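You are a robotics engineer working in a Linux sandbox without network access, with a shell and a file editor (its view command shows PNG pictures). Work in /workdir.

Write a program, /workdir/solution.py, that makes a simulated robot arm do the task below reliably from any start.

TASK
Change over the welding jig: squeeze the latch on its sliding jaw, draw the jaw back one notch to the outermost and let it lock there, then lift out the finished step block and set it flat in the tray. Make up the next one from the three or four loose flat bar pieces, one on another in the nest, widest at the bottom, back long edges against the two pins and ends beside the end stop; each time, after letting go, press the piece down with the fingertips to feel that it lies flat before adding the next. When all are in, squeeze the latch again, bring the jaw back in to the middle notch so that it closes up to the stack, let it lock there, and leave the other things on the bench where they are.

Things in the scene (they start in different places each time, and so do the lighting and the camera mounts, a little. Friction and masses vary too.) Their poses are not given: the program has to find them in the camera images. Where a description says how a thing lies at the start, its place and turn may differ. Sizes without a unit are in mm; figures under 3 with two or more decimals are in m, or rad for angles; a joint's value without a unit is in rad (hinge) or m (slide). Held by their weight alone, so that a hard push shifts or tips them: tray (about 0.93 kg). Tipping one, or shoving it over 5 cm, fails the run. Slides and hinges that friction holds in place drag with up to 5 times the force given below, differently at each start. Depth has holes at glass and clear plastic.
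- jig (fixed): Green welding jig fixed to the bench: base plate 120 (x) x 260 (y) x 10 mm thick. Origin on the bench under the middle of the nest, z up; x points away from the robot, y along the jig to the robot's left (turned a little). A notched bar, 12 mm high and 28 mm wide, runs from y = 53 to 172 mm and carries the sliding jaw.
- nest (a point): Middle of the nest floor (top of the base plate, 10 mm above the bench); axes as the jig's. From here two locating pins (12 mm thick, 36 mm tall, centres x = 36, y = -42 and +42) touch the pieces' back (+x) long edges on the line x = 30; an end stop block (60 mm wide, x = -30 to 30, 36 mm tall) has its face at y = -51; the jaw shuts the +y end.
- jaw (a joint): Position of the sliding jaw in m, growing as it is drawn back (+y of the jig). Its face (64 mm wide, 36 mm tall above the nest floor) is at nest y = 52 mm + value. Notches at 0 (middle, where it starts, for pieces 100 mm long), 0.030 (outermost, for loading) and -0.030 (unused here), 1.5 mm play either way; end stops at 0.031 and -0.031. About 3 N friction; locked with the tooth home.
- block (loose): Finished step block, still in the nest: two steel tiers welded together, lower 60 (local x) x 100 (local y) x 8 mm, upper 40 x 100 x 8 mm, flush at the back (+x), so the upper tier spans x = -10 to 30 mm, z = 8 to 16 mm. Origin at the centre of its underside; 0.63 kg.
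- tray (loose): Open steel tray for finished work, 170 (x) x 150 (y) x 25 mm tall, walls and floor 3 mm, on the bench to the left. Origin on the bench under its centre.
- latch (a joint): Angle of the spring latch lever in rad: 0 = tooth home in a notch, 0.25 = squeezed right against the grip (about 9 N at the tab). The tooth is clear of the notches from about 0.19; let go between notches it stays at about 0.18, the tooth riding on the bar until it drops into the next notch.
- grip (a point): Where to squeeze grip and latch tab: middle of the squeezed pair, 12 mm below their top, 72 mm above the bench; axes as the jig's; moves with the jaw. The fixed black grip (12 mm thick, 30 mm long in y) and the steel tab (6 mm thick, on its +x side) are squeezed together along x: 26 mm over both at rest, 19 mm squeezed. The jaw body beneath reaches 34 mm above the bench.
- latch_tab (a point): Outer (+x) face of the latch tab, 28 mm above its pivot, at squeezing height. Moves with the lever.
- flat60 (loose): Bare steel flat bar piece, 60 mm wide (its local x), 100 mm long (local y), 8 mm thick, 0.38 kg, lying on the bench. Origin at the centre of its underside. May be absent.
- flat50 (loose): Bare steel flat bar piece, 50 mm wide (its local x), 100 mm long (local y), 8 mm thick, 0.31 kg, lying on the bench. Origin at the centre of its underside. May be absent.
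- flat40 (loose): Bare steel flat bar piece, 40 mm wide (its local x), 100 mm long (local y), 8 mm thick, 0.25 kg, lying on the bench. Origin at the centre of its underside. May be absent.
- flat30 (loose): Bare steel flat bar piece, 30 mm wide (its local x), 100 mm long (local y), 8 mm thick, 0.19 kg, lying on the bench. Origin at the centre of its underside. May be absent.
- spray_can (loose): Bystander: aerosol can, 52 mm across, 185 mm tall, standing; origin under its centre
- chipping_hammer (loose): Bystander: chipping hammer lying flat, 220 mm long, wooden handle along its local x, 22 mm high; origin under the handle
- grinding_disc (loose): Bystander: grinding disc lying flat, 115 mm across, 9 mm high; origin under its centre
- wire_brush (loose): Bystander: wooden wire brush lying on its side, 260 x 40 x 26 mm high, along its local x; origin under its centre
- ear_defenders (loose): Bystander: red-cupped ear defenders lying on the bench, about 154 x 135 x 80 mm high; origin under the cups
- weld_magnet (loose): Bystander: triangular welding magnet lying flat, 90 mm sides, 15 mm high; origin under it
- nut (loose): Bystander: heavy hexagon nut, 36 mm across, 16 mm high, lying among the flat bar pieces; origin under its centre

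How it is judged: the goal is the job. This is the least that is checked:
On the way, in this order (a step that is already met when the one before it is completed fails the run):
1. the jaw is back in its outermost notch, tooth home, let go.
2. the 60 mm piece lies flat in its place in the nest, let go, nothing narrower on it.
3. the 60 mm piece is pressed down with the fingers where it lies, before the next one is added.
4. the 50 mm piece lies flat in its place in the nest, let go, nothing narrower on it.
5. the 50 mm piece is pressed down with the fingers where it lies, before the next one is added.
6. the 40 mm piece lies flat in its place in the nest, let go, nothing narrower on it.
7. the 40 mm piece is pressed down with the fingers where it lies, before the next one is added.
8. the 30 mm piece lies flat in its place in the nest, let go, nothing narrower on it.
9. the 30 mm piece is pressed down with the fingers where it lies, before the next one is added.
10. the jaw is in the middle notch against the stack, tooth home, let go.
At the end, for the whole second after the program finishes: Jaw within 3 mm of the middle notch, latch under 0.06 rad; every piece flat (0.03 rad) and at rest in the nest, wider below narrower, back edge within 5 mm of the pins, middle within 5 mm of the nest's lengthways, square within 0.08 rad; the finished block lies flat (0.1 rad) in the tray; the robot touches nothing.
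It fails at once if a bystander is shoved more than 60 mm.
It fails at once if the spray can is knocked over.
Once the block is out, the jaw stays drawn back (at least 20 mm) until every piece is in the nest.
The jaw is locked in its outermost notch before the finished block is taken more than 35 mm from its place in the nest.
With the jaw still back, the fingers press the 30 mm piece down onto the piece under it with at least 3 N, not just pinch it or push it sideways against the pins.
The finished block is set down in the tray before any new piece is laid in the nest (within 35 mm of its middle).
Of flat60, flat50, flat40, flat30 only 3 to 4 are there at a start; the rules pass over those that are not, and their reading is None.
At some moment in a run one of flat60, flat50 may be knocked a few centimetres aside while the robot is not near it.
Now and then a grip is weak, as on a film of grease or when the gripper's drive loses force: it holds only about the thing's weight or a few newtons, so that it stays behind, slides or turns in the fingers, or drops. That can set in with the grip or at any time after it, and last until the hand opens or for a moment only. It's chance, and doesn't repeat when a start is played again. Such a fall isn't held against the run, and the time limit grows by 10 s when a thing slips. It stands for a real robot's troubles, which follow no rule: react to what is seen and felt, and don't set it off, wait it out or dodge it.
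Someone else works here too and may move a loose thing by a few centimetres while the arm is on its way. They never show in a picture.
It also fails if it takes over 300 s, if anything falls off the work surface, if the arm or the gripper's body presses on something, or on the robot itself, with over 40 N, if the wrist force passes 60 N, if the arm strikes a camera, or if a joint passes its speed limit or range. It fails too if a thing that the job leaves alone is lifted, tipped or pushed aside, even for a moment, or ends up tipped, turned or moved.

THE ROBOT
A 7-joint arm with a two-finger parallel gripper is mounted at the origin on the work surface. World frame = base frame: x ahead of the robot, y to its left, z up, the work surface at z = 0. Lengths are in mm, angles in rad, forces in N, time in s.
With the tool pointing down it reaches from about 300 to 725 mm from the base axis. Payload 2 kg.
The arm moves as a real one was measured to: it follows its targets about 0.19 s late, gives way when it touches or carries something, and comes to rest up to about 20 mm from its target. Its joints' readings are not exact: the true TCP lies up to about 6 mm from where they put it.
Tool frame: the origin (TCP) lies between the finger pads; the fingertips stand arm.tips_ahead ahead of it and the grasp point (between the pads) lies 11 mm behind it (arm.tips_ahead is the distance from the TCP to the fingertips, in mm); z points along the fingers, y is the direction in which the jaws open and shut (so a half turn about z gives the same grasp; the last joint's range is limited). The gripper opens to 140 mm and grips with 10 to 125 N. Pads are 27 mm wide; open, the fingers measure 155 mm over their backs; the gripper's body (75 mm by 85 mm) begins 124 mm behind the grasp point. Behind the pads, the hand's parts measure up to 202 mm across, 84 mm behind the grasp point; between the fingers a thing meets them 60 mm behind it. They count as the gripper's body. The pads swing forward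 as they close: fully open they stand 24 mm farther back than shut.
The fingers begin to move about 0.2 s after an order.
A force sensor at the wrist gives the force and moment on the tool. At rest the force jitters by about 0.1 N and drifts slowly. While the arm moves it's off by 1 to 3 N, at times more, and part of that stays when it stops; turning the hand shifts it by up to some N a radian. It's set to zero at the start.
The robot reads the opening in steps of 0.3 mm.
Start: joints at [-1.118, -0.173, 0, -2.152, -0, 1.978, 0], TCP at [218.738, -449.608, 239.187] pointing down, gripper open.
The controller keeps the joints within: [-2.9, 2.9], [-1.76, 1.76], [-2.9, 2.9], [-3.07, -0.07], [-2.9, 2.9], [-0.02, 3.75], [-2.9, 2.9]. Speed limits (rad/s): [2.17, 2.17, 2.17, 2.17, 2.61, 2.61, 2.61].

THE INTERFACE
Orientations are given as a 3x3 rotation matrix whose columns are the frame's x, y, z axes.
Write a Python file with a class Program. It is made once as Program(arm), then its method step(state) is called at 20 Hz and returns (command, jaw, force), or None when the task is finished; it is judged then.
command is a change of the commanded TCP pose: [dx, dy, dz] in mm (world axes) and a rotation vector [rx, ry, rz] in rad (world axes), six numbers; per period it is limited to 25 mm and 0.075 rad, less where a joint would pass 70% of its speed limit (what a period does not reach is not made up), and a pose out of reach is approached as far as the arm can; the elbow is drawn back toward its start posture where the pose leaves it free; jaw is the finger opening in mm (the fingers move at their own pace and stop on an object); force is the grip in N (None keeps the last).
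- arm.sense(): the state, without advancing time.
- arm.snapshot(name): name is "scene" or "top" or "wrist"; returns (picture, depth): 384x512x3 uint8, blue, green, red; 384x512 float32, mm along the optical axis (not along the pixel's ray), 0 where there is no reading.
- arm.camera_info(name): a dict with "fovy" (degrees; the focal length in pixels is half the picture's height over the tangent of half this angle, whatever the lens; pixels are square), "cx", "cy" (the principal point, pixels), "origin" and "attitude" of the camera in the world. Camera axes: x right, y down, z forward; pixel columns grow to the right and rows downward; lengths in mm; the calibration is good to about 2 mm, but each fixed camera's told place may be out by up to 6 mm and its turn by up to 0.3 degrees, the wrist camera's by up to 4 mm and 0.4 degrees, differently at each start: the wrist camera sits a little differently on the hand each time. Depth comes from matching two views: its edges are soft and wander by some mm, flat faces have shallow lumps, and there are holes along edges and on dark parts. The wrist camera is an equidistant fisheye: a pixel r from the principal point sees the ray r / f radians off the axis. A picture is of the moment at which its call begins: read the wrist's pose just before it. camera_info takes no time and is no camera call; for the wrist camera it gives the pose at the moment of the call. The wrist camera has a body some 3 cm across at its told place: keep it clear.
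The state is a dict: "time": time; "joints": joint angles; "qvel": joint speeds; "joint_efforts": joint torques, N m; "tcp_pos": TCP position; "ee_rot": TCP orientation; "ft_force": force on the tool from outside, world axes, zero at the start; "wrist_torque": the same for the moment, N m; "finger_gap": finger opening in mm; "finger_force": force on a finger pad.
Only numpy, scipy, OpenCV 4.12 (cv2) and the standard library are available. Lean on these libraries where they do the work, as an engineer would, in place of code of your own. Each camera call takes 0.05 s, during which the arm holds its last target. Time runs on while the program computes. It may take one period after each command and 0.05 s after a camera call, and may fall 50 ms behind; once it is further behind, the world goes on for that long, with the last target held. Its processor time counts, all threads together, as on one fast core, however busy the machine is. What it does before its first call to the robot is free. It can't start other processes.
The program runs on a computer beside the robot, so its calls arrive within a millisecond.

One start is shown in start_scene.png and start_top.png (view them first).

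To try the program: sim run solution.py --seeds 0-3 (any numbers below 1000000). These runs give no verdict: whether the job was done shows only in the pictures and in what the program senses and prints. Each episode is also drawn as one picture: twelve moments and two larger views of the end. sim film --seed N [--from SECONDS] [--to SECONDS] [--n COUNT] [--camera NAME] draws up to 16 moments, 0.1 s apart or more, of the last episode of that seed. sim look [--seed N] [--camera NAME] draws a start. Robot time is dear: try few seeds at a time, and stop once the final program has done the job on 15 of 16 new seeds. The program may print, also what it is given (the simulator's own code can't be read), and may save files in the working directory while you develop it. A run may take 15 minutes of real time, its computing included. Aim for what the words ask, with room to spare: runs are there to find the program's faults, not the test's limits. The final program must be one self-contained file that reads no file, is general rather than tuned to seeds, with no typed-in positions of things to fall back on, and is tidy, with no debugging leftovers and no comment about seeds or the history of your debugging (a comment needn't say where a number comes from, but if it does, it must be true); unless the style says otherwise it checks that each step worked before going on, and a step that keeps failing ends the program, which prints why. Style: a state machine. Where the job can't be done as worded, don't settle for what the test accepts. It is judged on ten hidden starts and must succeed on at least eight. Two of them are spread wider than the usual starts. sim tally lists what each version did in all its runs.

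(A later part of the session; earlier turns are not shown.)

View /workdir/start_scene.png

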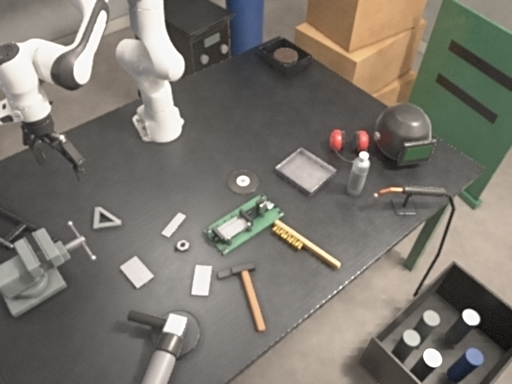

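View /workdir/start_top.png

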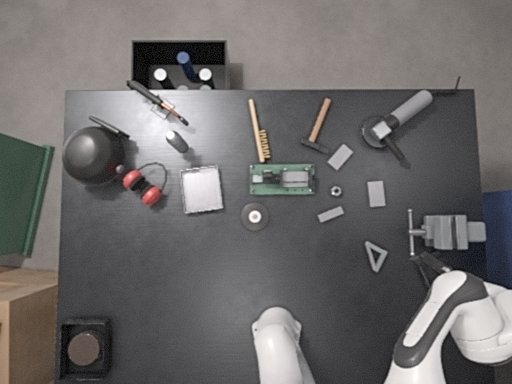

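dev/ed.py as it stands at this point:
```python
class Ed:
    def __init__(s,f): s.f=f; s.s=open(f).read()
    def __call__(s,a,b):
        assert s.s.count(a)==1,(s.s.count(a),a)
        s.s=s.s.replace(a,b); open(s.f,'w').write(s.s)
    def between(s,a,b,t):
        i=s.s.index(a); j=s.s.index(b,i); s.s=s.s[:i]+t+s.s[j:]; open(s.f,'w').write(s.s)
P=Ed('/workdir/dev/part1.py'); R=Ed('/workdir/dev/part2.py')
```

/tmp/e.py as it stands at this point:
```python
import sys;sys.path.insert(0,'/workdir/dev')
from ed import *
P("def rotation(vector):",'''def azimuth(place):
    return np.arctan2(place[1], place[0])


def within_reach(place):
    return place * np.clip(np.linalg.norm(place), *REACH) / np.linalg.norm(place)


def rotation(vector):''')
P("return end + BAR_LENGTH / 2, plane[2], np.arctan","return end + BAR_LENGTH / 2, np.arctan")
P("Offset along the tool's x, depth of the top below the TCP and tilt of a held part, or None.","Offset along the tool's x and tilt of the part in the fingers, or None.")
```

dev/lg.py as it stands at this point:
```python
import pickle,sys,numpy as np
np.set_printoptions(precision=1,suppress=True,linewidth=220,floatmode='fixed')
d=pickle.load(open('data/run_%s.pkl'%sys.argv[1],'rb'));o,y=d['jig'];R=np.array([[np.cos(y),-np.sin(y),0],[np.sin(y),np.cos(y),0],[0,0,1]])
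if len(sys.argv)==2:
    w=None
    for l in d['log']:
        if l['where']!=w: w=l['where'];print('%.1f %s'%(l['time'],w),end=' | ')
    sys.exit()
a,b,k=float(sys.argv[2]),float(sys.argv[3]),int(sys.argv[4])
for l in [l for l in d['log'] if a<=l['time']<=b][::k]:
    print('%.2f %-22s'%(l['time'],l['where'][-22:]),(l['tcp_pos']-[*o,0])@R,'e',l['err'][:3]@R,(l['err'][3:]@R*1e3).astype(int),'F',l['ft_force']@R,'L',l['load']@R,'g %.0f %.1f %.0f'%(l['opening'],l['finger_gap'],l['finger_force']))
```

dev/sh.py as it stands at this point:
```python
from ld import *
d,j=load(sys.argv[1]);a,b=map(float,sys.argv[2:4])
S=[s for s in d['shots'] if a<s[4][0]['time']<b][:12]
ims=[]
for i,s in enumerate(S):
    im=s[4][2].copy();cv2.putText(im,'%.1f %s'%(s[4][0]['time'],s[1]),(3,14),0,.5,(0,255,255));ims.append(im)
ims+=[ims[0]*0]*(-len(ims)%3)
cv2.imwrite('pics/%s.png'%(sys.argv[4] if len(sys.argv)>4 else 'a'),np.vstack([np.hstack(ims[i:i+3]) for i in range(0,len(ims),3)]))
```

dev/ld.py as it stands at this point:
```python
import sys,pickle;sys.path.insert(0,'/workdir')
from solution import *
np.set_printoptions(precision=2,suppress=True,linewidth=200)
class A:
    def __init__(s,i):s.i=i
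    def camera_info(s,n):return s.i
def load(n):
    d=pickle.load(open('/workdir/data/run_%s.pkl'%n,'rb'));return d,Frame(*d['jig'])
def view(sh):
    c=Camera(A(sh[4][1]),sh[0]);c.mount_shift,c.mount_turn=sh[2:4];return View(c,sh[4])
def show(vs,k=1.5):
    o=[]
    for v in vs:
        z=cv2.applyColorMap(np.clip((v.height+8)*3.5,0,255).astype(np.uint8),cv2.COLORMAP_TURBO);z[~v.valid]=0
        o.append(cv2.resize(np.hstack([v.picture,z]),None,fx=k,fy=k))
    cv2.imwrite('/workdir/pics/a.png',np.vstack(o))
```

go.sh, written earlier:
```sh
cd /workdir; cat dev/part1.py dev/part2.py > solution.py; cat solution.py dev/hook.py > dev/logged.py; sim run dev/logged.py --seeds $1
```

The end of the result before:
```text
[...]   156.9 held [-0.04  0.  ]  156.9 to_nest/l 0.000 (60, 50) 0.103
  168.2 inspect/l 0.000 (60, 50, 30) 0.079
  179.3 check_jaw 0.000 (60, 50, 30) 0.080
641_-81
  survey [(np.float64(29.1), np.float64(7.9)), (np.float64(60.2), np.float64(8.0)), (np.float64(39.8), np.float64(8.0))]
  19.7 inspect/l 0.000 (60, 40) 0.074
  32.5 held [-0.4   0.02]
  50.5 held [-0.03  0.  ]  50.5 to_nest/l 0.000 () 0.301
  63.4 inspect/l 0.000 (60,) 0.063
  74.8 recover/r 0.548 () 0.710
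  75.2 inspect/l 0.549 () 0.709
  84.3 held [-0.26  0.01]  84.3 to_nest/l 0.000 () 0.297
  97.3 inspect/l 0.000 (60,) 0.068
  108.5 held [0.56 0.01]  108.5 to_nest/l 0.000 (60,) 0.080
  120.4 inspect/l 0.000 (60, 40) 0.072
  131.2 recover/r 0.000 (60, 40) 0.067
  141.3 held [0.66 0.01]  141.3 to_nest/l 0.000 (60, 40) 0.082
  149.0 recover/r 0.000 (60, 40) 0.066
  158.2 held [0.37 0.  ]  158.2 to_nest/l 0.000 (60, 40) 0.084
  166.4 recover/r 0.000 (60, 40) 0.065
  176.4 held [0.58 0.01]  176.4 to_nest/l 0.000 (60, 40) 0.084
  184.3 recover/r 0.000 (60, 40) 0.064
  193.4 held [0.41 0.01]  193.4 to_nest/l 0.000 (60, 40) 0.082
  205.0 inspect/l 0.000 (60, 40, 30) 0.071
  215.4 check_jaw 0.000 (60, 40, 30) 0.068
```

```bash
cd /workdir; cat > /tmp/e.py <<'E'
import sys;sys.path.insert(0,'/workdir/dev')
from ed import *
P("def held_pose(view, width):","def held_pose(view, half_strip):")
P('''tilt of the part in the fingers, or None."""''','''tilt of the part in the fingers, from a strip of its top, or None."""''')
P("< min(width / 2 - 5, 9))","< half_strip)")
P("np.arctan(np.linalg.norm(plane[:2]))","np.arctan(np.hypot(plane[0], plane[1] * half_strip / 24))")
R("held_pose(view, self.part.width)","held_pose(view, 6.0 if self.part is self.block else self.part.width / 2 - 6)")
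R("MAX_MISFIT = 0.03","MAX_MISFIT = 0.015")
E
python3 /tmp/e.py; rm data/run_*; bash dev/go.sh 0,5,6,7
```

```text
seed 0: ran (174.51 s, 0.31 s of it while the program computed)
  peaks (forces smoothed over 0.04 s; joint_speed as a share of its limit): {'wrist_N': 14.47, 'joint_speed': 0.51}; upsets: ['flat60 knocked at 71.7 s']
  printed:
    [  5.2 s] bars found: [60, 50, 30]
    [ 21.4 s] jaw at 30.5 mm, latch home
    [ 29.2 s] block, pick: the part slipped in the fingers
    [ 30.4 s] block, set_aside: the part slipped in the fingers
    [ 46.9 s] the block lies flat in the tray
    [ 69.0 s] flat60 pressed with 8.9 N, -0.9 mm from its flat height
    [ 70.5 s] flat60 is in: -0.2 mm from the pins, -0.6 mm along, -0.001 rad askew
    [ 82.8 s] flat50, to_nest: the nest is not as it was left
    [ 90.5 s] the stack has been disturbed: going back to flat60
    [ 98.4 s] flat60, pick: the part slipped in the fingers
    [118.5 s] flat60 pressed with 8.9 N, -0.8 mm from its flat height
    [120.0 s] flat60 is in: 0.0 mm from the pins, -0.5 mm along, 0.007 rad askew
    [138.7 s] flat50 pressed with 8.9 N, -0.4 mm from its flat height
    [140.2 s] flat50 is in: 0.4 mm from the pins, -1.7 mm along, 0.003 rad askew
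    [161.2 s] flat30 pressed with 8.9 N, -0.5 mm from its flat height
    [162.6 s] flat30 is in: 0.5 mm from the pins, -1.8 mm along, -0.005 rad askew
    [173.0 s] jaw at -0.3 mm, latch home
    [173.0 s] done
    /workdir/data/run_600_53.pkl [-2.6  0.8 -0. ] [ 0.0065 -0.002   0.    ]
seed 5: ran (159.74 s, 0.24 s of it while the program computed)
  peaks (forces smoothed over 0.04 s; joint_speed as a share of its limit): {'wrist_N': 13.12, 'joint_speed': 0.45}; upsets: ['flat50 knocked at 67.1 s']
  printed:
    [  3.8 s] bars found: [60, 50, 40, 30]
    [ 20.6 s] jaw at 30.1 mm, latch home
    [ 36.5 s] the block lies flat in the tray
    [ 79.5 s] flat60 pressed with 8.9 N, -0.6 mm from its flat height
    [ 80.9 s] flat60 is in: -1.2 mm from the pins, -1.4 mm along, -0.002 rad askew
    [103.2 s] flat50 pressed with 8.9 N, -0.8 mm from its flat height
    [104.5 s] flat50 is in: -0.6 mm from the pins, -1.6 mm along, 0.003 rad askew
    [125.5 s] flat40 pressed with 8.9 N, -0.7 mm from its flat height
    [126.8 s] flat40 is in: -0.4 mm from the pins, -1.5 mm along, 0.014 rad askew
    [146.7 s] flat30 pressed with 8.9 N, -0.7 mm from its flat height
    [147.9 s] flat30 is in: -0.5 mm from the pins, -2.0 mm along, 0.012 rad askew
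    [158.2 s] jaw at -0.3 mm, latch home
    [158.2 s] done
    /workdir/data/run_579_99.pkl [ 2.5 -0.7 -0. ] [0.001  0.0007 0.    ]
seed 6: ran (126.16 s, 0.31 s of it while the program computed)
  peaks (forces smoothed over 0.04 s; joint_speed as a share of its limit): {'wrist_N': 14.31, 'joint_speed': 0.44}; upsets: ['flat60 knocked at 9.2 s']
  printed:
    [  5.2 s] bars found: [60, 40, 30]
    [ 21.0 s] jaw at 30.4 mm, latch home
    [ 38.6 s] the block lies flat in the tray
    [ 48.3 s] flat60, to_nest: the part slipped in the fingers
    [ 48.8 s] flat60, recover: bumped into something (60 N)
    [ 69.4 s] flat60 pressed with 9.0 N, -0.9 mm from its flat height
    [ 70.9 s] flat60 is in: 0.1 mm from the pins, -1.5 mm along, 0.009 rad askew
    [ 91.1 s] flat40 pressed with 9.4 N, -0.8 mm from its flat height
    [ 92.6 s] flat40 is in: 0.1 mm from the pins, -2.3 mm along, 0.000 rad askew
    [112.9 s] flat30 pressed with 8.8 N, -0.7 mm from its flat height
    [114.4 s] flat30 is in: 0.6 mm from the pins, -2.2 mm along, 0.008 rad askew
    [124.7 s] jaw at 0.2 mm, latch home
    [124.7 s] done
    /workdir/data/run_651_-95.pkl [0.  0.3 0. ] [ 0.0032 -0.0027  0.    ]
seed 7: ran (118.5 s, 0.35 s of it while the program computed)
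  peaks (forces smoothed over 0.04 s; joint_speed as a share of its limit): {'wrist_N': 13.59, 'joint_speed': 0.51}; upsets: ['flat60 knocked at 33.3 s']
  printed:
    [  5.5 s] bars found: [60, 50, 40]
    [ 21.4 s] jaw at 30.9 mm, latch home
    [ 37.6 s] the block lies flat in the tray
    [ 62.4 s] flat60 pressed with 8.9 N, -0.7 mm from its flat height
    [ 64.0 s] flat60 is in: -0.7 mm from the pins, -1.4 mm along, 0.009 rad askew
    [ 84.8 s] flat50 pressed with 9.0 N, -0.9 mm from its flat height
    [ 86.2 s] flat50 is in: -0.3 mm from the pins, -1.2 mm along, 0.005 rad askew
    [105.5 s] flat40 pressed with 9.1 N, -1.0 mm from its flat height
    [106.8 s] flat40 is in: -0.1 mm from the pins, -1.5 mm along, -0.002 rad askew
    [117.1 s] jaw at 0.5 mm, latch home
    [117.1 s] done
    /workdir/data/run_659_78.pkl [-0.3 -2.6 -0. ] [ 0.0001 -0.0038 -0.    ]
seed 0 drawn, picture: /workdir/pics/film_19_0.png
seed 5 drawn, picture: /workdir/pics/film_19_5.png
seed 6 drawn, picture: /workdir/pics/film_19_6.png
seed 7 drawn, picture: /workdir/pics/film_19_7.png
4 run
```

```bash
cd /workdir; python3 dev/lg.py 651_-95 47.6 49.4 1; echo; python3 dev/lg.py 600_53 28.2 31 2; echo;  python3 dev/lg.py 600_53 94.5 99.5 3; python3 dev/sh.py 579_99 37 70; python3 dev/sh.py 600_53 88 112 b; sim film --seed 6 --from 47.8 --to 49.3 --n 12
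```

View /workdir/pics/a.png

View /workdir/pics/b.png

```text
47.64 pick/squeeze/wait      [-130.6  -16.2    8.1] e [ 0.2  0.7 -0.4] [0 0 0] F [ 1.0 -0.4  0.6] L [0.0 0.0 0.0] g 0 56.2 60
47.69 pick/squeeze/wait      [-130.6  -16.2    8.1] e [ 0.2  0.7 -0.4] [0 0 0] F [ 0.9 -0.4  0.6] L [0.0 0.0 0.0] g 0 56.2 60
47.74 pick/squeeze/wait      [-130.6  -16.1    8.1] e [ 0.2  0.7 -0.4] [ 0  0 -1] F [ 0.9 -0.4  0.7] L [0.0 0.0 0.0] g 0 56.2 60
47.79 pick/squeeze/wait      [-130.6  -16.2    8.1] e [ 0.2  0.7 -0.4] [0 0 0] F [ 1.5 -0.5 -2.3] L [0.0 0.0 0.0] g 0 56.8 52
47.84 pick/squeeze/wait      [-130.7  -16.1    8.0] e [ 0.2  0.7 -0.4] [ 0  0 -1] F [ 1.4 -0.4 -2.1] L [0.0 0.0 0.0] g 0 57.0 50
47.89 pick/squeeze/wait      [-130.7  -16.1    8.0] e [ 0.2  0.7 -0.4] [ 0  0 -1] F [ 1.5 -0.5 -2.0] L [0.0 0.0 0.0] g 0 57.0 50
47.94 st/carry/rise_to/glide [-130.7  -16.1    8.0] e [0.0 0.0 0.0] [ 0  0 -1] F [ 1.4 -0.5 -1.9] L [0.0 0.0 0.0] g 0 57.0 50
47.99 st/carry/rise_to/glide [-130.7  -16.1    8.0] e [0.0 0.0 0.0] [ 0  0 -1] F [ 1.4 -0.5 -1.9] L [0.0 0.0 0.0] g 0 57.0 49
48.04 st/carry/rise_to/glide [-130.7  -16.1    8.0] e [0.0 0.0 0.0] [ 0  0 -1] F [ 1.4 -0.4 -1.8] L [0.0 0.0 0.0] g 0 57.0 49
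48.09 st/carry/rise_to/glide [-130.6  -16.2    8.2] e [-0.1  0.0 -0.1] [ 0  0 -1] F [ 0.9 -0.1 -3.3] L [0.0 0.0 0.0] g 0 57.0 49
48.14 st/carry/rise_to/glide [-130.6  -16.3    8.4] e [-0.1  0.1  0.9] [0 0 0] F [ 0.8 -0.2 -3.5] L [0.0 0.0 0.0] g 0 57.0 49
48.19 st/carry/rise_to/glide [-130.5  -16.5    9.1] e [-0.2  0.3  2.8] [0 0 0] F [ 0.7 -0.4 -3.6] L [0.0 0.0 0.0] g 0 57.0 48
48.24 st/carry/rise_to/glide [-130.4  -16.6   10.6] e [-0.3  0.5  5.3] [ 0  0 -1] F [ 0.1 -0.5 -3.7] L [0.0 0.0 0.0] g 0 57.0 45
48.29 st/carry/rise_to/glide [-130.2  -16.8   13.0] e [-0.5  0.7  6.9] [ 0 -1 -1] F [ 0.2 -0.5 -3.6] L [0.0 0.0 0.0] g 0 57.0 39
48.34 recover/wait           [-128.3  -17.1   17.0] e [0.0 0.0 0.0] [ 1  1 -1] F [ 2.3 -0.8 -1.3] L [0.0 0.0 0.0] g 0 45.9 0
48.39 recover/wait           [-126.7  -17.2   22.4] e [-1.6  0.1 -5.4] [ 1  3 -1] F [ 1.4 -0.2 -0.5] L [0.0 0.0 0.0] g 0 25.9 0
48.44 recover/wait           [-125.8  -17.1   28.1] e [ -2.5   0.1 -11.1] [ 1  4 -1] F [ 1.2 -0.0  1.3] L [0.0 0.0 0.0] g 0 5.5 0
48.49 recover/wait           [-124.8  -17.3   31.7] e [ -3.5   0.2 -14.7] [1 8 0] F [ 0.6 -0.3  2.2] L [0.0 0.0 0.0] g 0 0.3 0
48.54 recover/wait           [-124.7  -17.6   31.9] e [ -3.6   0.5 -15.0] [2 8 0] F [ 0.9 -0.2  1.3] L [0.0 0.0 0.0] g 0 0.0 0
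48.59 recover/wait           [-125.9  -17.8   30.0] e [ -2.4   0.7 -13.0] [2 4 0] F [ 1.0 -0.4  0.3] L [0.0 0.0 0.0] g 0 0.0 0
48.64 recover/wait           [-126.8  -18.0   26.9] e [ -1.6   0.9 -10.0] [2 2 0] F [ 1.1 -0.3 -0.1] L [0.0 0.0 0.0] g 0 0.0 0
48.69 recover/wait           [-127.3  -18.2   23.4] e [-1.0  1.1 -6.4] [2 0 0] F [ 0.5 -0.7 -0.0] L [0.0 0.0 0.0] g 0 0.0 0
48.74 recover/glide          [-127.8  -18.2   19.8] e [-0.5  1.1 -2.9] [ 2 -2  0] F [ 0.6 -0.3 -0.1] L [0.0 0.0 0.0] g 0 0.0 0
48.79 recover/wait           [-128.2  -18.1   16.6] e [0.0 0.0 0.0] [ 2 -3  0] F [-11.9   0.4  58.6] L [0.0 0.0 0.0] g 0 0.0 39
48.84 recover/wait           [-127.1  -18.0   17.2] e [-1.2 -0.1 -0.6] [2 0 0] F [ 1.8 -1.1  0.6] L [0.0 0.0 0.0] g 0 0.0 0
48.89 recover/wait           [-127.7  -17.8   17.0] e [-0.6 -0.3 -0.3] [ 1 -1  0] F [ 0.6 -0.2  0.4] L [0.0 0.0 0.0] g 0 0.0 0
48.94 recover/wait           [-127.9  -17.8   16.9] e [-0.4 -0.3 -0.3] [ 1 -1  0] F [ 1.8 -0.5  0.9] L [0.0 0.0 0.0] g 0 0.0 0
48.99 recover/wait           [-127.9  -17.8   16.9] e [-0.3 -0.3 -0.3] [ 1 -1  0] F [ 1.9 -0.3  1.7] L [0.0 0.0 0.0] g 0 0.0 1
49.04 recover/wait           [-127.9  -17.8   16.9] e [-0.3 -0.3 -0.3] [ 1 -1  0] F [ 1.9 -0.0  2.0] L [0.0 0.0 0.0] g 0 0.0 1
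49.09 recover/wait           [-127.9  -17.8   16.9] e [-0.3 -0.3 -0.2] [ 0 -1  0] F [ 2.0 -0.1  1.8] L [0.0 0.0 0.0] g 0 0.0 1
49.14 recover/wait           [-127.9  -17.8   16.9] e [-0.3 -0.3 -0.2] [ 0 -1  0] F [ 1.9 -0.2  1.9] L [0.0 0.0 0.0] g 0 0.0 1
49.19 recover/glide          [-127.9  -17.8   16.9] e [-0.3 -0.3 -0.3] [ 0 -1  0] F [ 2.0 -0.2  2.1] L [0.0 0.0 0.0] g 0 0.0 1
49.24 recover/glide          [-127.9  -17.8   16.9] e [-0.3 -0.3 -0.3] [ 0 -1  1] F [ 1.9 -0.2  1.9] L [0.0 0.0 0.0] g 0 0.0 1
49.29 recover/glide          [-127.9  -17.8   16.9] e [-0.3 -0.3 -0.3] [ 0 -1  1] F [ 2.0 -0.2  1.7] L [0.0 0.0 0.0] g 0 0.0 1
49.34 recover/glide          [-127.9  -17.8   17.0] e [-0.4 -0.3 -0.3] [ 0 -1  1] F [ 2.1 -0.1  0.7] L [0.0 0.0 0.0] g 0 0.0 0
49.39 recover/glide          [-128.1  -17.9   17.0] e [-0.2 -0.2  1.0] [ 0 -2  1] F [ 1.7 -0.3 -0.2] L [0.0 0.0 0.0] g 0 0.0 0

28.21 pick/squeeze/wait      [-2.2 -1.6 18.4] e [ 0.4 -0.1 -0.5] [ 0 -1  0] F [1.7 0.1 0.9] L [0.0 0.0 0.0] g 0 56.5 61
28.31 pick/squeeze/wait      [-2.2 -1.6 18.4] e [ 0.4 -0.1 -0.5] [ 0 -1  0] F [ 1.6 -0.0  0.9] L [0.0 0.0 0.0] g 0 56.5 61
28.41 pick/squeeze/wait      [-2.2 -1.6 18.4] e [ 0.4 -0.1 -0.5] [ 0 -1  0] F [1.6 0.0 0.9] L [0.0 0.0 0.0] g 0 56.5 61
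28.51 pick/squeeze/wait      [-2.2 -1.6 18.4] e [ 0.4 -0.1 -0.5] [ 0 -1  0] F [1.6 0.1 0.3] L [0.0 0.0 0.0] g 0 56.8 59
28.61 pick/leave_nest/glide  [-2.2 -1.6 18.4] e [0.0 0.0 0.0] [ 0 -1  0] F [ 1.8  0.1 -0.6] L [0.0 0.0 0.0] g 0 57.0 53
28.71 pick/leave_nest/glide  [-2.0 -1.5 19.0] e [-0.2 -0.1 -0.6] [0 0 0] F [ 0.7 -0.0 -2.2] L [0.0 0.0 0.0] g 0 57.0 52
28.81 pick/leave_nest/glide  [-2.0 -1.6 20.7] e [-0.2 -0.1 -1.3] [0 0 0] F [ 0.8 -0.4 -2.8] L [0.0 0.0 0.0] g 0 57.0 49
28.91 pick/leave_nest/glide  [-2.0 -1.6 22.2] e [-0.7  0.0 -1.3] [0 0 0] F [ 0.8 -0.3 -2.7] L [0.0 0.0 0.0] g 0 57.0 46
29.01 ave_nest/rise_to/glide [-2.0 -1.7 23.3] e [-2.0  0.0 -1.2] [ 0  0 -1] F [ 1.4 -0.3 -2.5] L [0.0 0.0 0.0] g 0 57.0 43
29.11 ave_nest/rise_to/glide [-1.8 -1.7 24.7] e [-3.2  0.1 -1.5] [0 2 0] F [  1.6  -2.1 -10.6] L [0.0 0.0 0.0] g 0 54.4 26
29.21 recover/wait           [-0.2 -1.8 29.9] e [ 0.5  0.1 -1.9] [ 0  8 -1] F [ 2.3 -0.8 -3.1] L [0.0 0.0 0.0] g 0 36.2 55
29.31 recover/wait           [-1.3 -2.1 31.6] e [ 1.6  0.4 -3.5] [ 1  5 -1] F [ 2.2 -0.2 -3.4] L [0.0 0.0 0.0] g 0 36.2 51
29.41 recover/wait           [-1.8 -2.2 31.9] e [ 2.0  0.5 -3.8] [2 0 0] F [ 1.0 -0.8 -1.8] L [0.0 0.0 0.0] g 0 36.2 52
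29.51 recover/wait           [-1.5 -2.2 31.9] e [ 1.8  0.5 -3.9] [ 2 -2  0] F [-0.2 -0.3 -0.3] L [0.0 0.0 0.0] g 0 36.2 52
29.61 recover/glide          [-0.6 -2.1 31.9] e [ 0.9  0.5 -3.9] [ 2 -2  0] F [-0.0 -0.2  0.2] L [0.0 0.0 0.0] g 0 36.2 52
29.71 recover/glide          [-0.3 -2.2 31.9] e [ 0.6  0.5 -3.9] [ 2 -1  0] F [ 0.1 -0.3 -0.0] L [0.0 0.0 0.0] g 0 36.2 52
29.81 aside/leave_nest/glide [-0.3 -2.2 31.9] e [ 0.6  0.5 -2.5] [ 2 -1  0] F [ 0.4 -0.3 -0.5] L [0.0 0.0 0.0] g 0 36.2 52
29.91 aside/leave_nest/glide [-0.3 -2.2 32.0] e [ 0.6  0.5 -0.4] [ 2 -2  0] F [ 0.8 -0.4 -2.0] L [0.0 0.0 0.0] g 0 36.2 52
30.01 aside/leave_nest/glide [-0.3 -2.1 32.0] e [0.6 0.4 0.3] [ 1 -2  0] F [ 1.3 -0.4 -3.3] L [0.0 0.0 0.0] g 0 36.2 52
30.11 aside/leave_nest/glide [-0.3 -2.1 32.0] e [0.4 0.4 1.7] [ 1 -2  0] F [ 1.4 -0.6 -3.3] L [0.0 0.0 0.0] g 0 36.2 52
30.21 aside/leave_nest/glide [-0.3 -2.1 32.3] e [-0.5  0.4  2.9] [ 1 -2  0] F [ 1.7 -0.7 -3.7] L [0.0 0.0 0.0] g 0 35.9 52
30.31 ave_nest/rise_to/glide [-0.3 -2.0 33.6] e [-1.8  0.3  2.8] [ 1 -1  0] F [ 1.9 -0.6 -3.5] L [0.0 0.0 0.0] g 0 35.6 52
30.41 recover/wait           [ 2.9 -1.4 38.7] e [-1.8 -0.3 -3.4] [0 7 0] F [ 2.4 -1.2  0.1] L [0.0 0.0 0.0] g 0 9.5 0
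30.51 recover/wait           [ 2.2 -1.1 43.5] e [-1.1 -0.6 -8.3] [0 6 0] F [ 1.4 -0.4  0.9] L [0.0 0.0 0.0] g 0 0.0 0
30.61 recover/wait           [ 1.6 -1.2 43.8] e [-0.5 -0.6 -8.5] [0 5 0] F [ 1.4 -0.6  0.2] L [0.0 0.0 0.0] g 0 0.0 0
30.71 recover/wait           [ 0.6 -1.3 41.6] e [ 0.5 -0.4 -6.4] [0 1 0] F [ 1.1 -0.3  0.3] L [0.0 0.0 0.0] g 0 0.0 0
30.81 recover/glide          [-0.5 -1.5 38.6] e [ 1.6 -0.2 -3.4] [ 0 -2  0] F [ 1.2 -0.4  0.1] L [0.0 0.0 0.0] g 0 0.0 0
30.91 recover/glide          [-1.6 -1.8 35.5] e [ 2.7  0.1 -0.3] [ 1 -6  0] F [ 1.4 -0.7 -0.0] L [0.0 0.0 0.0] g 0 0.0 0

94.52 reach_down/settle/wait [-80.0   3.1  28.3] e [0.7 1.3 0.4] [ 1 -1  0] F [ 1.4 -0.0  0.6] L [0.0 0.0 0.0] g 73 73.1 0
94.67 pick/reach_down/settle [-78.8   3.5  25.8] e [-0.4  0.9  2.2] [ 1 -1  0] F [ 1.6 -0.3  0.3] L [0.0 0.0 0.0] g 73 73.1 0
94.82 pick/reach_down/settle [-78.3   3.6  26.0] e [-0.9  0.9  1.9] [1 0 0] F [ 1.6 -0.4  0.7] L [0.0 0.0 0.0] g 73 73.1 0
94.97 pick/reach_down/settle [-78.2   3.6  26.1] e [-1.0  0.8  1.9] [1 0 0] F [ 1.5 -0.4  0.5] L [0.0 0.0 0.0] g 73 73.1 0
95.12 pick/reach_down/settle [-77.8   3.7  26.8] e [-1.4  0.8  1.2] [0 0 0] F [ 1.5 -0.3  0.4] L [0.0 0.0 0.0] g 73 73.1 0
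95.27 pick/reach_down/settle [-77.4   4.1  27.7] e [-1.8  0.4  0.3] [0 2 0] F [ 1.3 -0.5  0.5] L [0.0 0.0 0.0] g 73 73.1 0
95.42 pick/reach_down/glide  [-78.3   4.4  27.5] e [-0.9  0.0  0.4] [ 0  1 -1] F [ 1.4 -0.5  0.2] L [0.0 0.0 0.0] g 73 73.1 0
95.57 pick/reach_down/glide  [-79.4   4.4  27.0] e [0.2 0.0 1.0] [ 0  0 -1] F [ 1.4 -0.3  0.4] L [0.0 0.0 0.0] g 73 73.1 0
95.72 pick/reach_down/glide  [-79.4   4.4  27.0] e [ 0.5  0.0 -0.4] [0 0 0] F [ 1.4 -0.4  0.5] L [0.0 0.0 0.0] g 73 73.1 0
95.87 pick/reach_down/glide  [-79.3   4.5  26.6] e [ 0.9 -0.0 -2.1] [0 0 0] F [ 1.5 -0.3  0.8] L [0.0 0.0 0.0] g 73 73.1 0
96.02 pick/reach_down/glide  [-79.1   4.8  24.1] e [ 1.1 -0.3 -1.6] [0 0 0] F [ 1.4 -0.5  0.7] L [0.0 0.0 0.0] g 73 73.1 0
96.17 pick/reach_down/glide  [-78.8   5.0  20.3] e [ 1.3 -0.6  0.1] [0 0 0] F [ 1.5 -0.4  0.4] L [0.0 0.0 0.0] g 73 73.1 0
96.32 pick/reach_down/glide  [-77.8   5.3  17.8] e [ 0.8 -0.9  0.6] [ 0 -1  0] F [ 1.7 -0.9  0.7] L [0.0 0.0 0.0] g 73 73.1 0
96.47 reach_down/settle/wait [-76.9   5.6  16.4] e [ 0.2 -1.2  0.1] [0 0 0] F [ 1.5 -0.4  0.4] L [0.0 0.0 0.0] g 73 73.1 0
96.62 pick/reach_down/settle [-76.7   5.5  15.7] e [ 0.1 -1.0  0.5] [0 0 0] F [ 1.2 -0.3  0.6] L [0.0 0.0 0.0] g 73 73.1 0
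96.77 pick/reach_down/settle [-76.6   5.0  15.7] e [ 0.0 -0.5  0.6] [0 0 0] F [ 1.4 -0.3  0.7] L [0.0 0.0 0.0] g 73 73.1 0
96.92 pick/squeeze           [-76.5   4.7  15.7] e [-0.0 -0.2  0.6] [0 0 0] F [ 1.5 -0.3  0.6] L [0.0 0.0 0.0] g 64 73.1 0
97.07 pick/squeeze           [-76.5   4.7  15.7] e [-0.0 -0.2  0.6] [0 0 0] F [ 1.4 -0.3  0.5] L [0.0 0.0 0.0] g 55 70.2 0
97.22 pick/squeeze           [-76.5   4.6  15.7] e [-0.0 -0.2  0.6] [0 0 0] F [-0.6 -0.5  1.6] L [0.0 0.0 0.0] g 46 61.2 1
97.37 pick/squeeze/wait      [-75.9   4.7  16.5] e [-0.7 -0.3 -0.2] [0 1 0] F [-0.9 -0.5  4.0] L [0.0 0.0 0.0] g 46 56.0 60
97.52 pick/squeeze/wait      [-75.9   4.7  16.5] e [-0.7 -0.3 -0.2] [0 1 0] F [-1.0 -0.5  3.9] L [0.0 0.0 0.0] g 0 56.0 60
97.67 pick/squeeze/wait      [-75.9   4.7  16.5] e [-0.7 -0.3 -0.2] [0 1 0] F [-0.9 -0.5  3.9] L [0.0 0.0 0.0] g 0 56.0 60
97.82 pick/squeeze/wait      [-75.9   4.7  16.5] e [-0.7 -0.3 -0.2] [0 1 0] F [-0.9 -0.4  3.9] L [0.0 0.0 0.0] g 0 56.0 60
97.97 pick/glide             [-75.9   4.7  16.5] e [-0.0 -0.0 -0.0] [0 1 0] F [-0.0 -0.2  2.6] L [0.0 0.0 0.0] g 0 56.0 60
98.12 pick/glide             [-75.5   4.8  16.8] e [-0.3 -0.1  0.5] [0 1 0] F [ 1.3 -0.2 -2.6] L [0.0 0.0 0.0] g 0 56.0 60
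98.27 pick/glide             [-75.3   4.6  17.9] e [-0.6  0.1  5.5] [0 0 1] F [ 1.3 -0.1 -2.9] L [0.0 0.0 0.0] g 0 56.0 60
98.42 recover/wait           [-69.1   5.1  29.2] e [-3.4 -0.3 -6.3] [ 0 11  1] F [ 2.2 -0.7  1.0] L [0.0 0.0 0.0] g 0 28.2 0
98.57 recover/wait           [-68.4   4.5  36.5] e [ -4.1   0.2 -13.6] [ 0 12  1] F [1.8 0.2 1.2] L [0.0 0.0 0.0] g 0 0.0 0
98.72 recover/wait           [-72.2   3.9  28.3] e [-0.2  0.9 -5.4] [3 0 1] F [ 1.6 -0.5  0.7] L [0.0 0.0 0.0] g 0 0.0 0
98.87 recover/glide          [-72.0   4.2  24.8] e [-0.5  0.6 -1.8] [2 0 0] F [-0.2 -0.8  7.4] L [0.0 0.0 0.0] g 0 0.0 4
99.02 recover/glide          [-72.8   3.9  24.8] e [-0.6  0.8  2.3] [ 2 -2  0] F [2.3 0.2 1.7] L [0.0 0.0 0.0] g 0 -0.0 0
99.17 recover/glide          [-78.1   2.2  27.1] e [ 1.9  2.5 12.5] [  5 -16   1] F [ 1.6 -0.8 -0.2] L [0.0 0.0 0.0] g 0 0.0 0
99.32 recover/glide          [-79.0   2.1  40.7] e [ 0.3  2.5 10.1] [  5 -13   2] F [ 1.1 -0.9  0.2] L [0.0 0.0 0.0] g 0 0.0 0
99.47 recover/glide          [-81.0   2.3  51.4] e [2.0 2.3 1.6] [ 4 -3  2] F [ 1.4 -0.3  0.8] L [0.0 0.0 0.0] g 0 -0.0 0
picture: /workdir/pics/part_1_6.png
```

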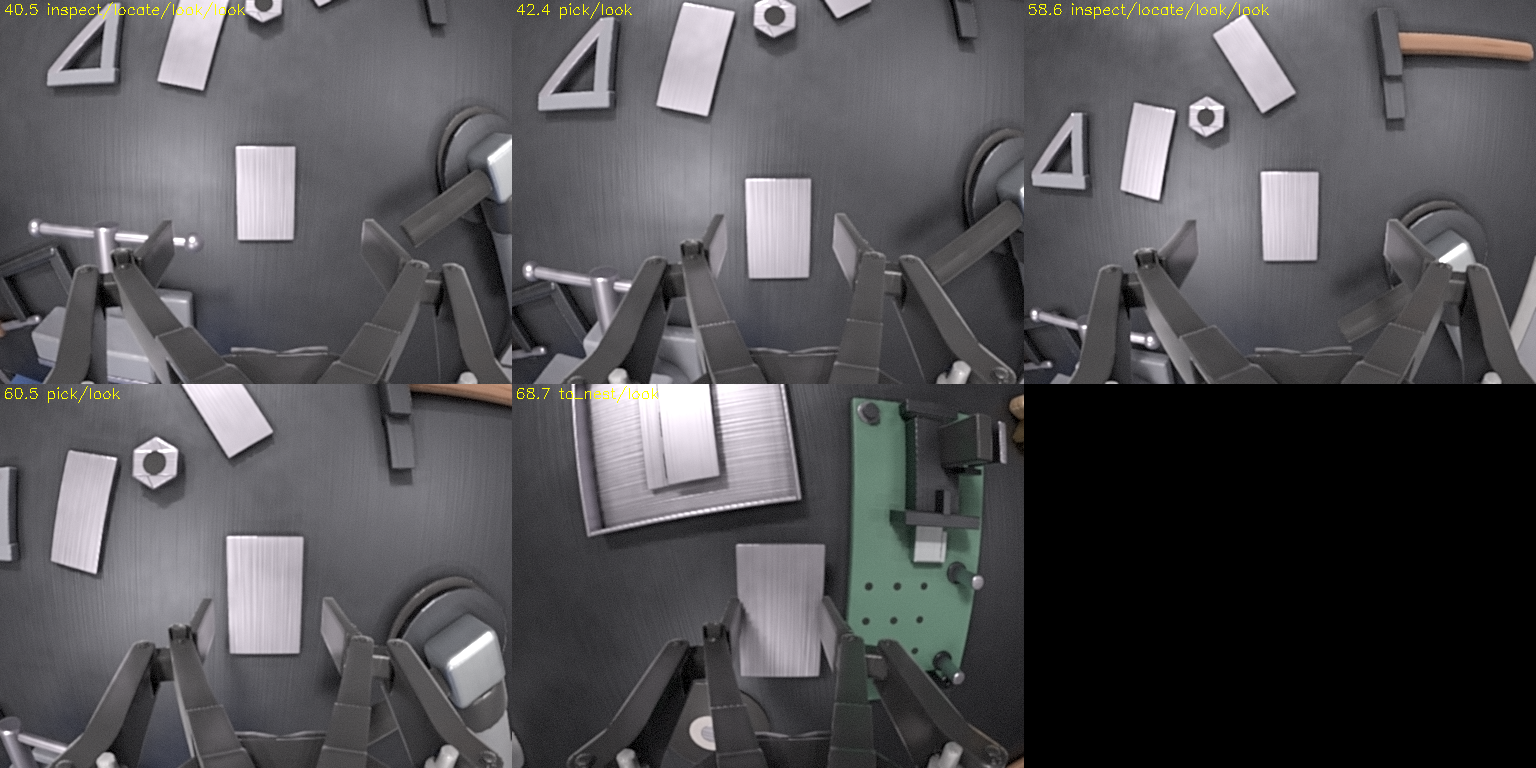

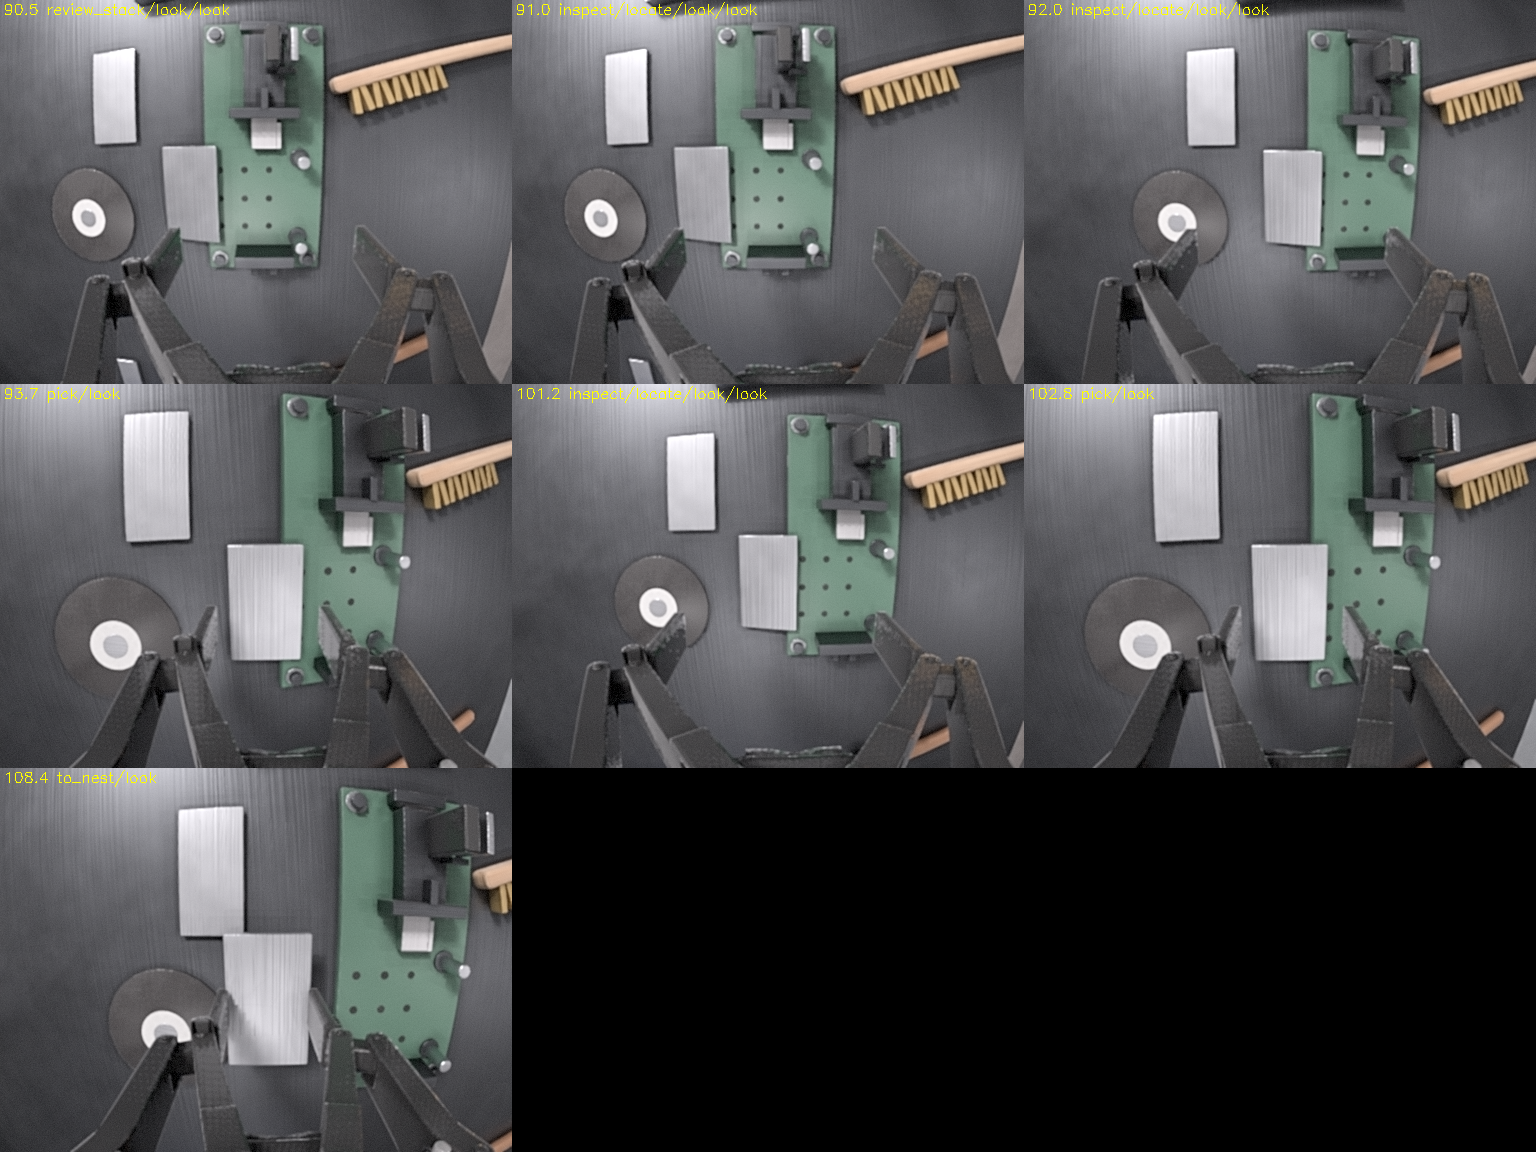

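```bash
cd /workdir; cat > dev/t7.py <<'E'
from ld import *
d,j=load('579_99');m=HeightMap()
for s in d['shots']:
    t=s[4][0]['time']
    if t>41:break
    v=view(s)
    if s[0]=='top':m.update(v.cloud(1))
    elif s[1].endswith('look/look'):m.update(v.cloud())
f=find_faces(v,v.tcp[:2],50)[0];print(f);p=surroundings(v,f);tp=m.tall_points()
print(plan_grasp(p,tp,f,60,8))
g=Grasp(f.centre[:2],f.yaw,0,60,78);print(g.finger_clearance(p),g.body_clearance(tp))
l=np.array(g.local(tp)).T;print(l[(abs(l[:,0])<50)&(abs(l[:,1])<100)])
cv2.imwrite('pics/a.png',cv2.resize(cv2.applyColorMap(np.clip(m.heights*2+10,0,255).astype('u1'),cv2.COLORMAP_TURBO)[::-1,::-1],None,fx=5,fy=5,interpolation=0))
E
python3 dev/t7.py
```

View /workdir/pics/a.png

```text
Face(centre=array([ 497.41, -481.  ,    8.09]), yaw=np.float64(1.6203119610813717), width=np.float64(59.6633303084422), slope=array([-0.,  0.]))
Grasp(place=array([ 496.02, -453.03]), yaw=np.float64(1.6203119610813717), level=np.float64(0.15129908154684912), span=60, opening=78, underside=np.float64(0.1729104363001337), offset=28, lean=array([0., 0.]), pivot=array([ 497.41, -481.  ,    8.09]))
7.062537047459511 -11.102204634867347
[[-29.88  83.99  58.69]
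 [-45.11  79.74  62.08]
 [-40.12  79.49  59.02]
 [-20.14  78.5   95.18]
 [-25.38  73.76  93.26]
 [-20.39  73.51  95.69]
 [-15.4   73.26  95.44]
 [-45.61  69.75  59.32]
 [-25.63  68.76  94.75]
 [-20.64  68.52  97.91]
 [-15.64  68.27  97.54]
 [-35.87  64.26  81.69]
 [-30.87  64.02  89.17]
 [-25.88  63.77  97.35]
 [-20.89  63.52  99.01]
 [-15.89  63.27  98.26]
 [-10.9   63.03  96.56]
 [-31.12  59.02  79.61]
 [-26.13  58.78  97.94]
 [-21.13  58.53  98.98]
 [-16.14  58.28  98.29]
 [-11.15  58.03  94.7 ]
 [-26.37  53.78  84.26]
 [-21.38  53.53  97.85]
 [-16.39  53.29  96.73]]
```

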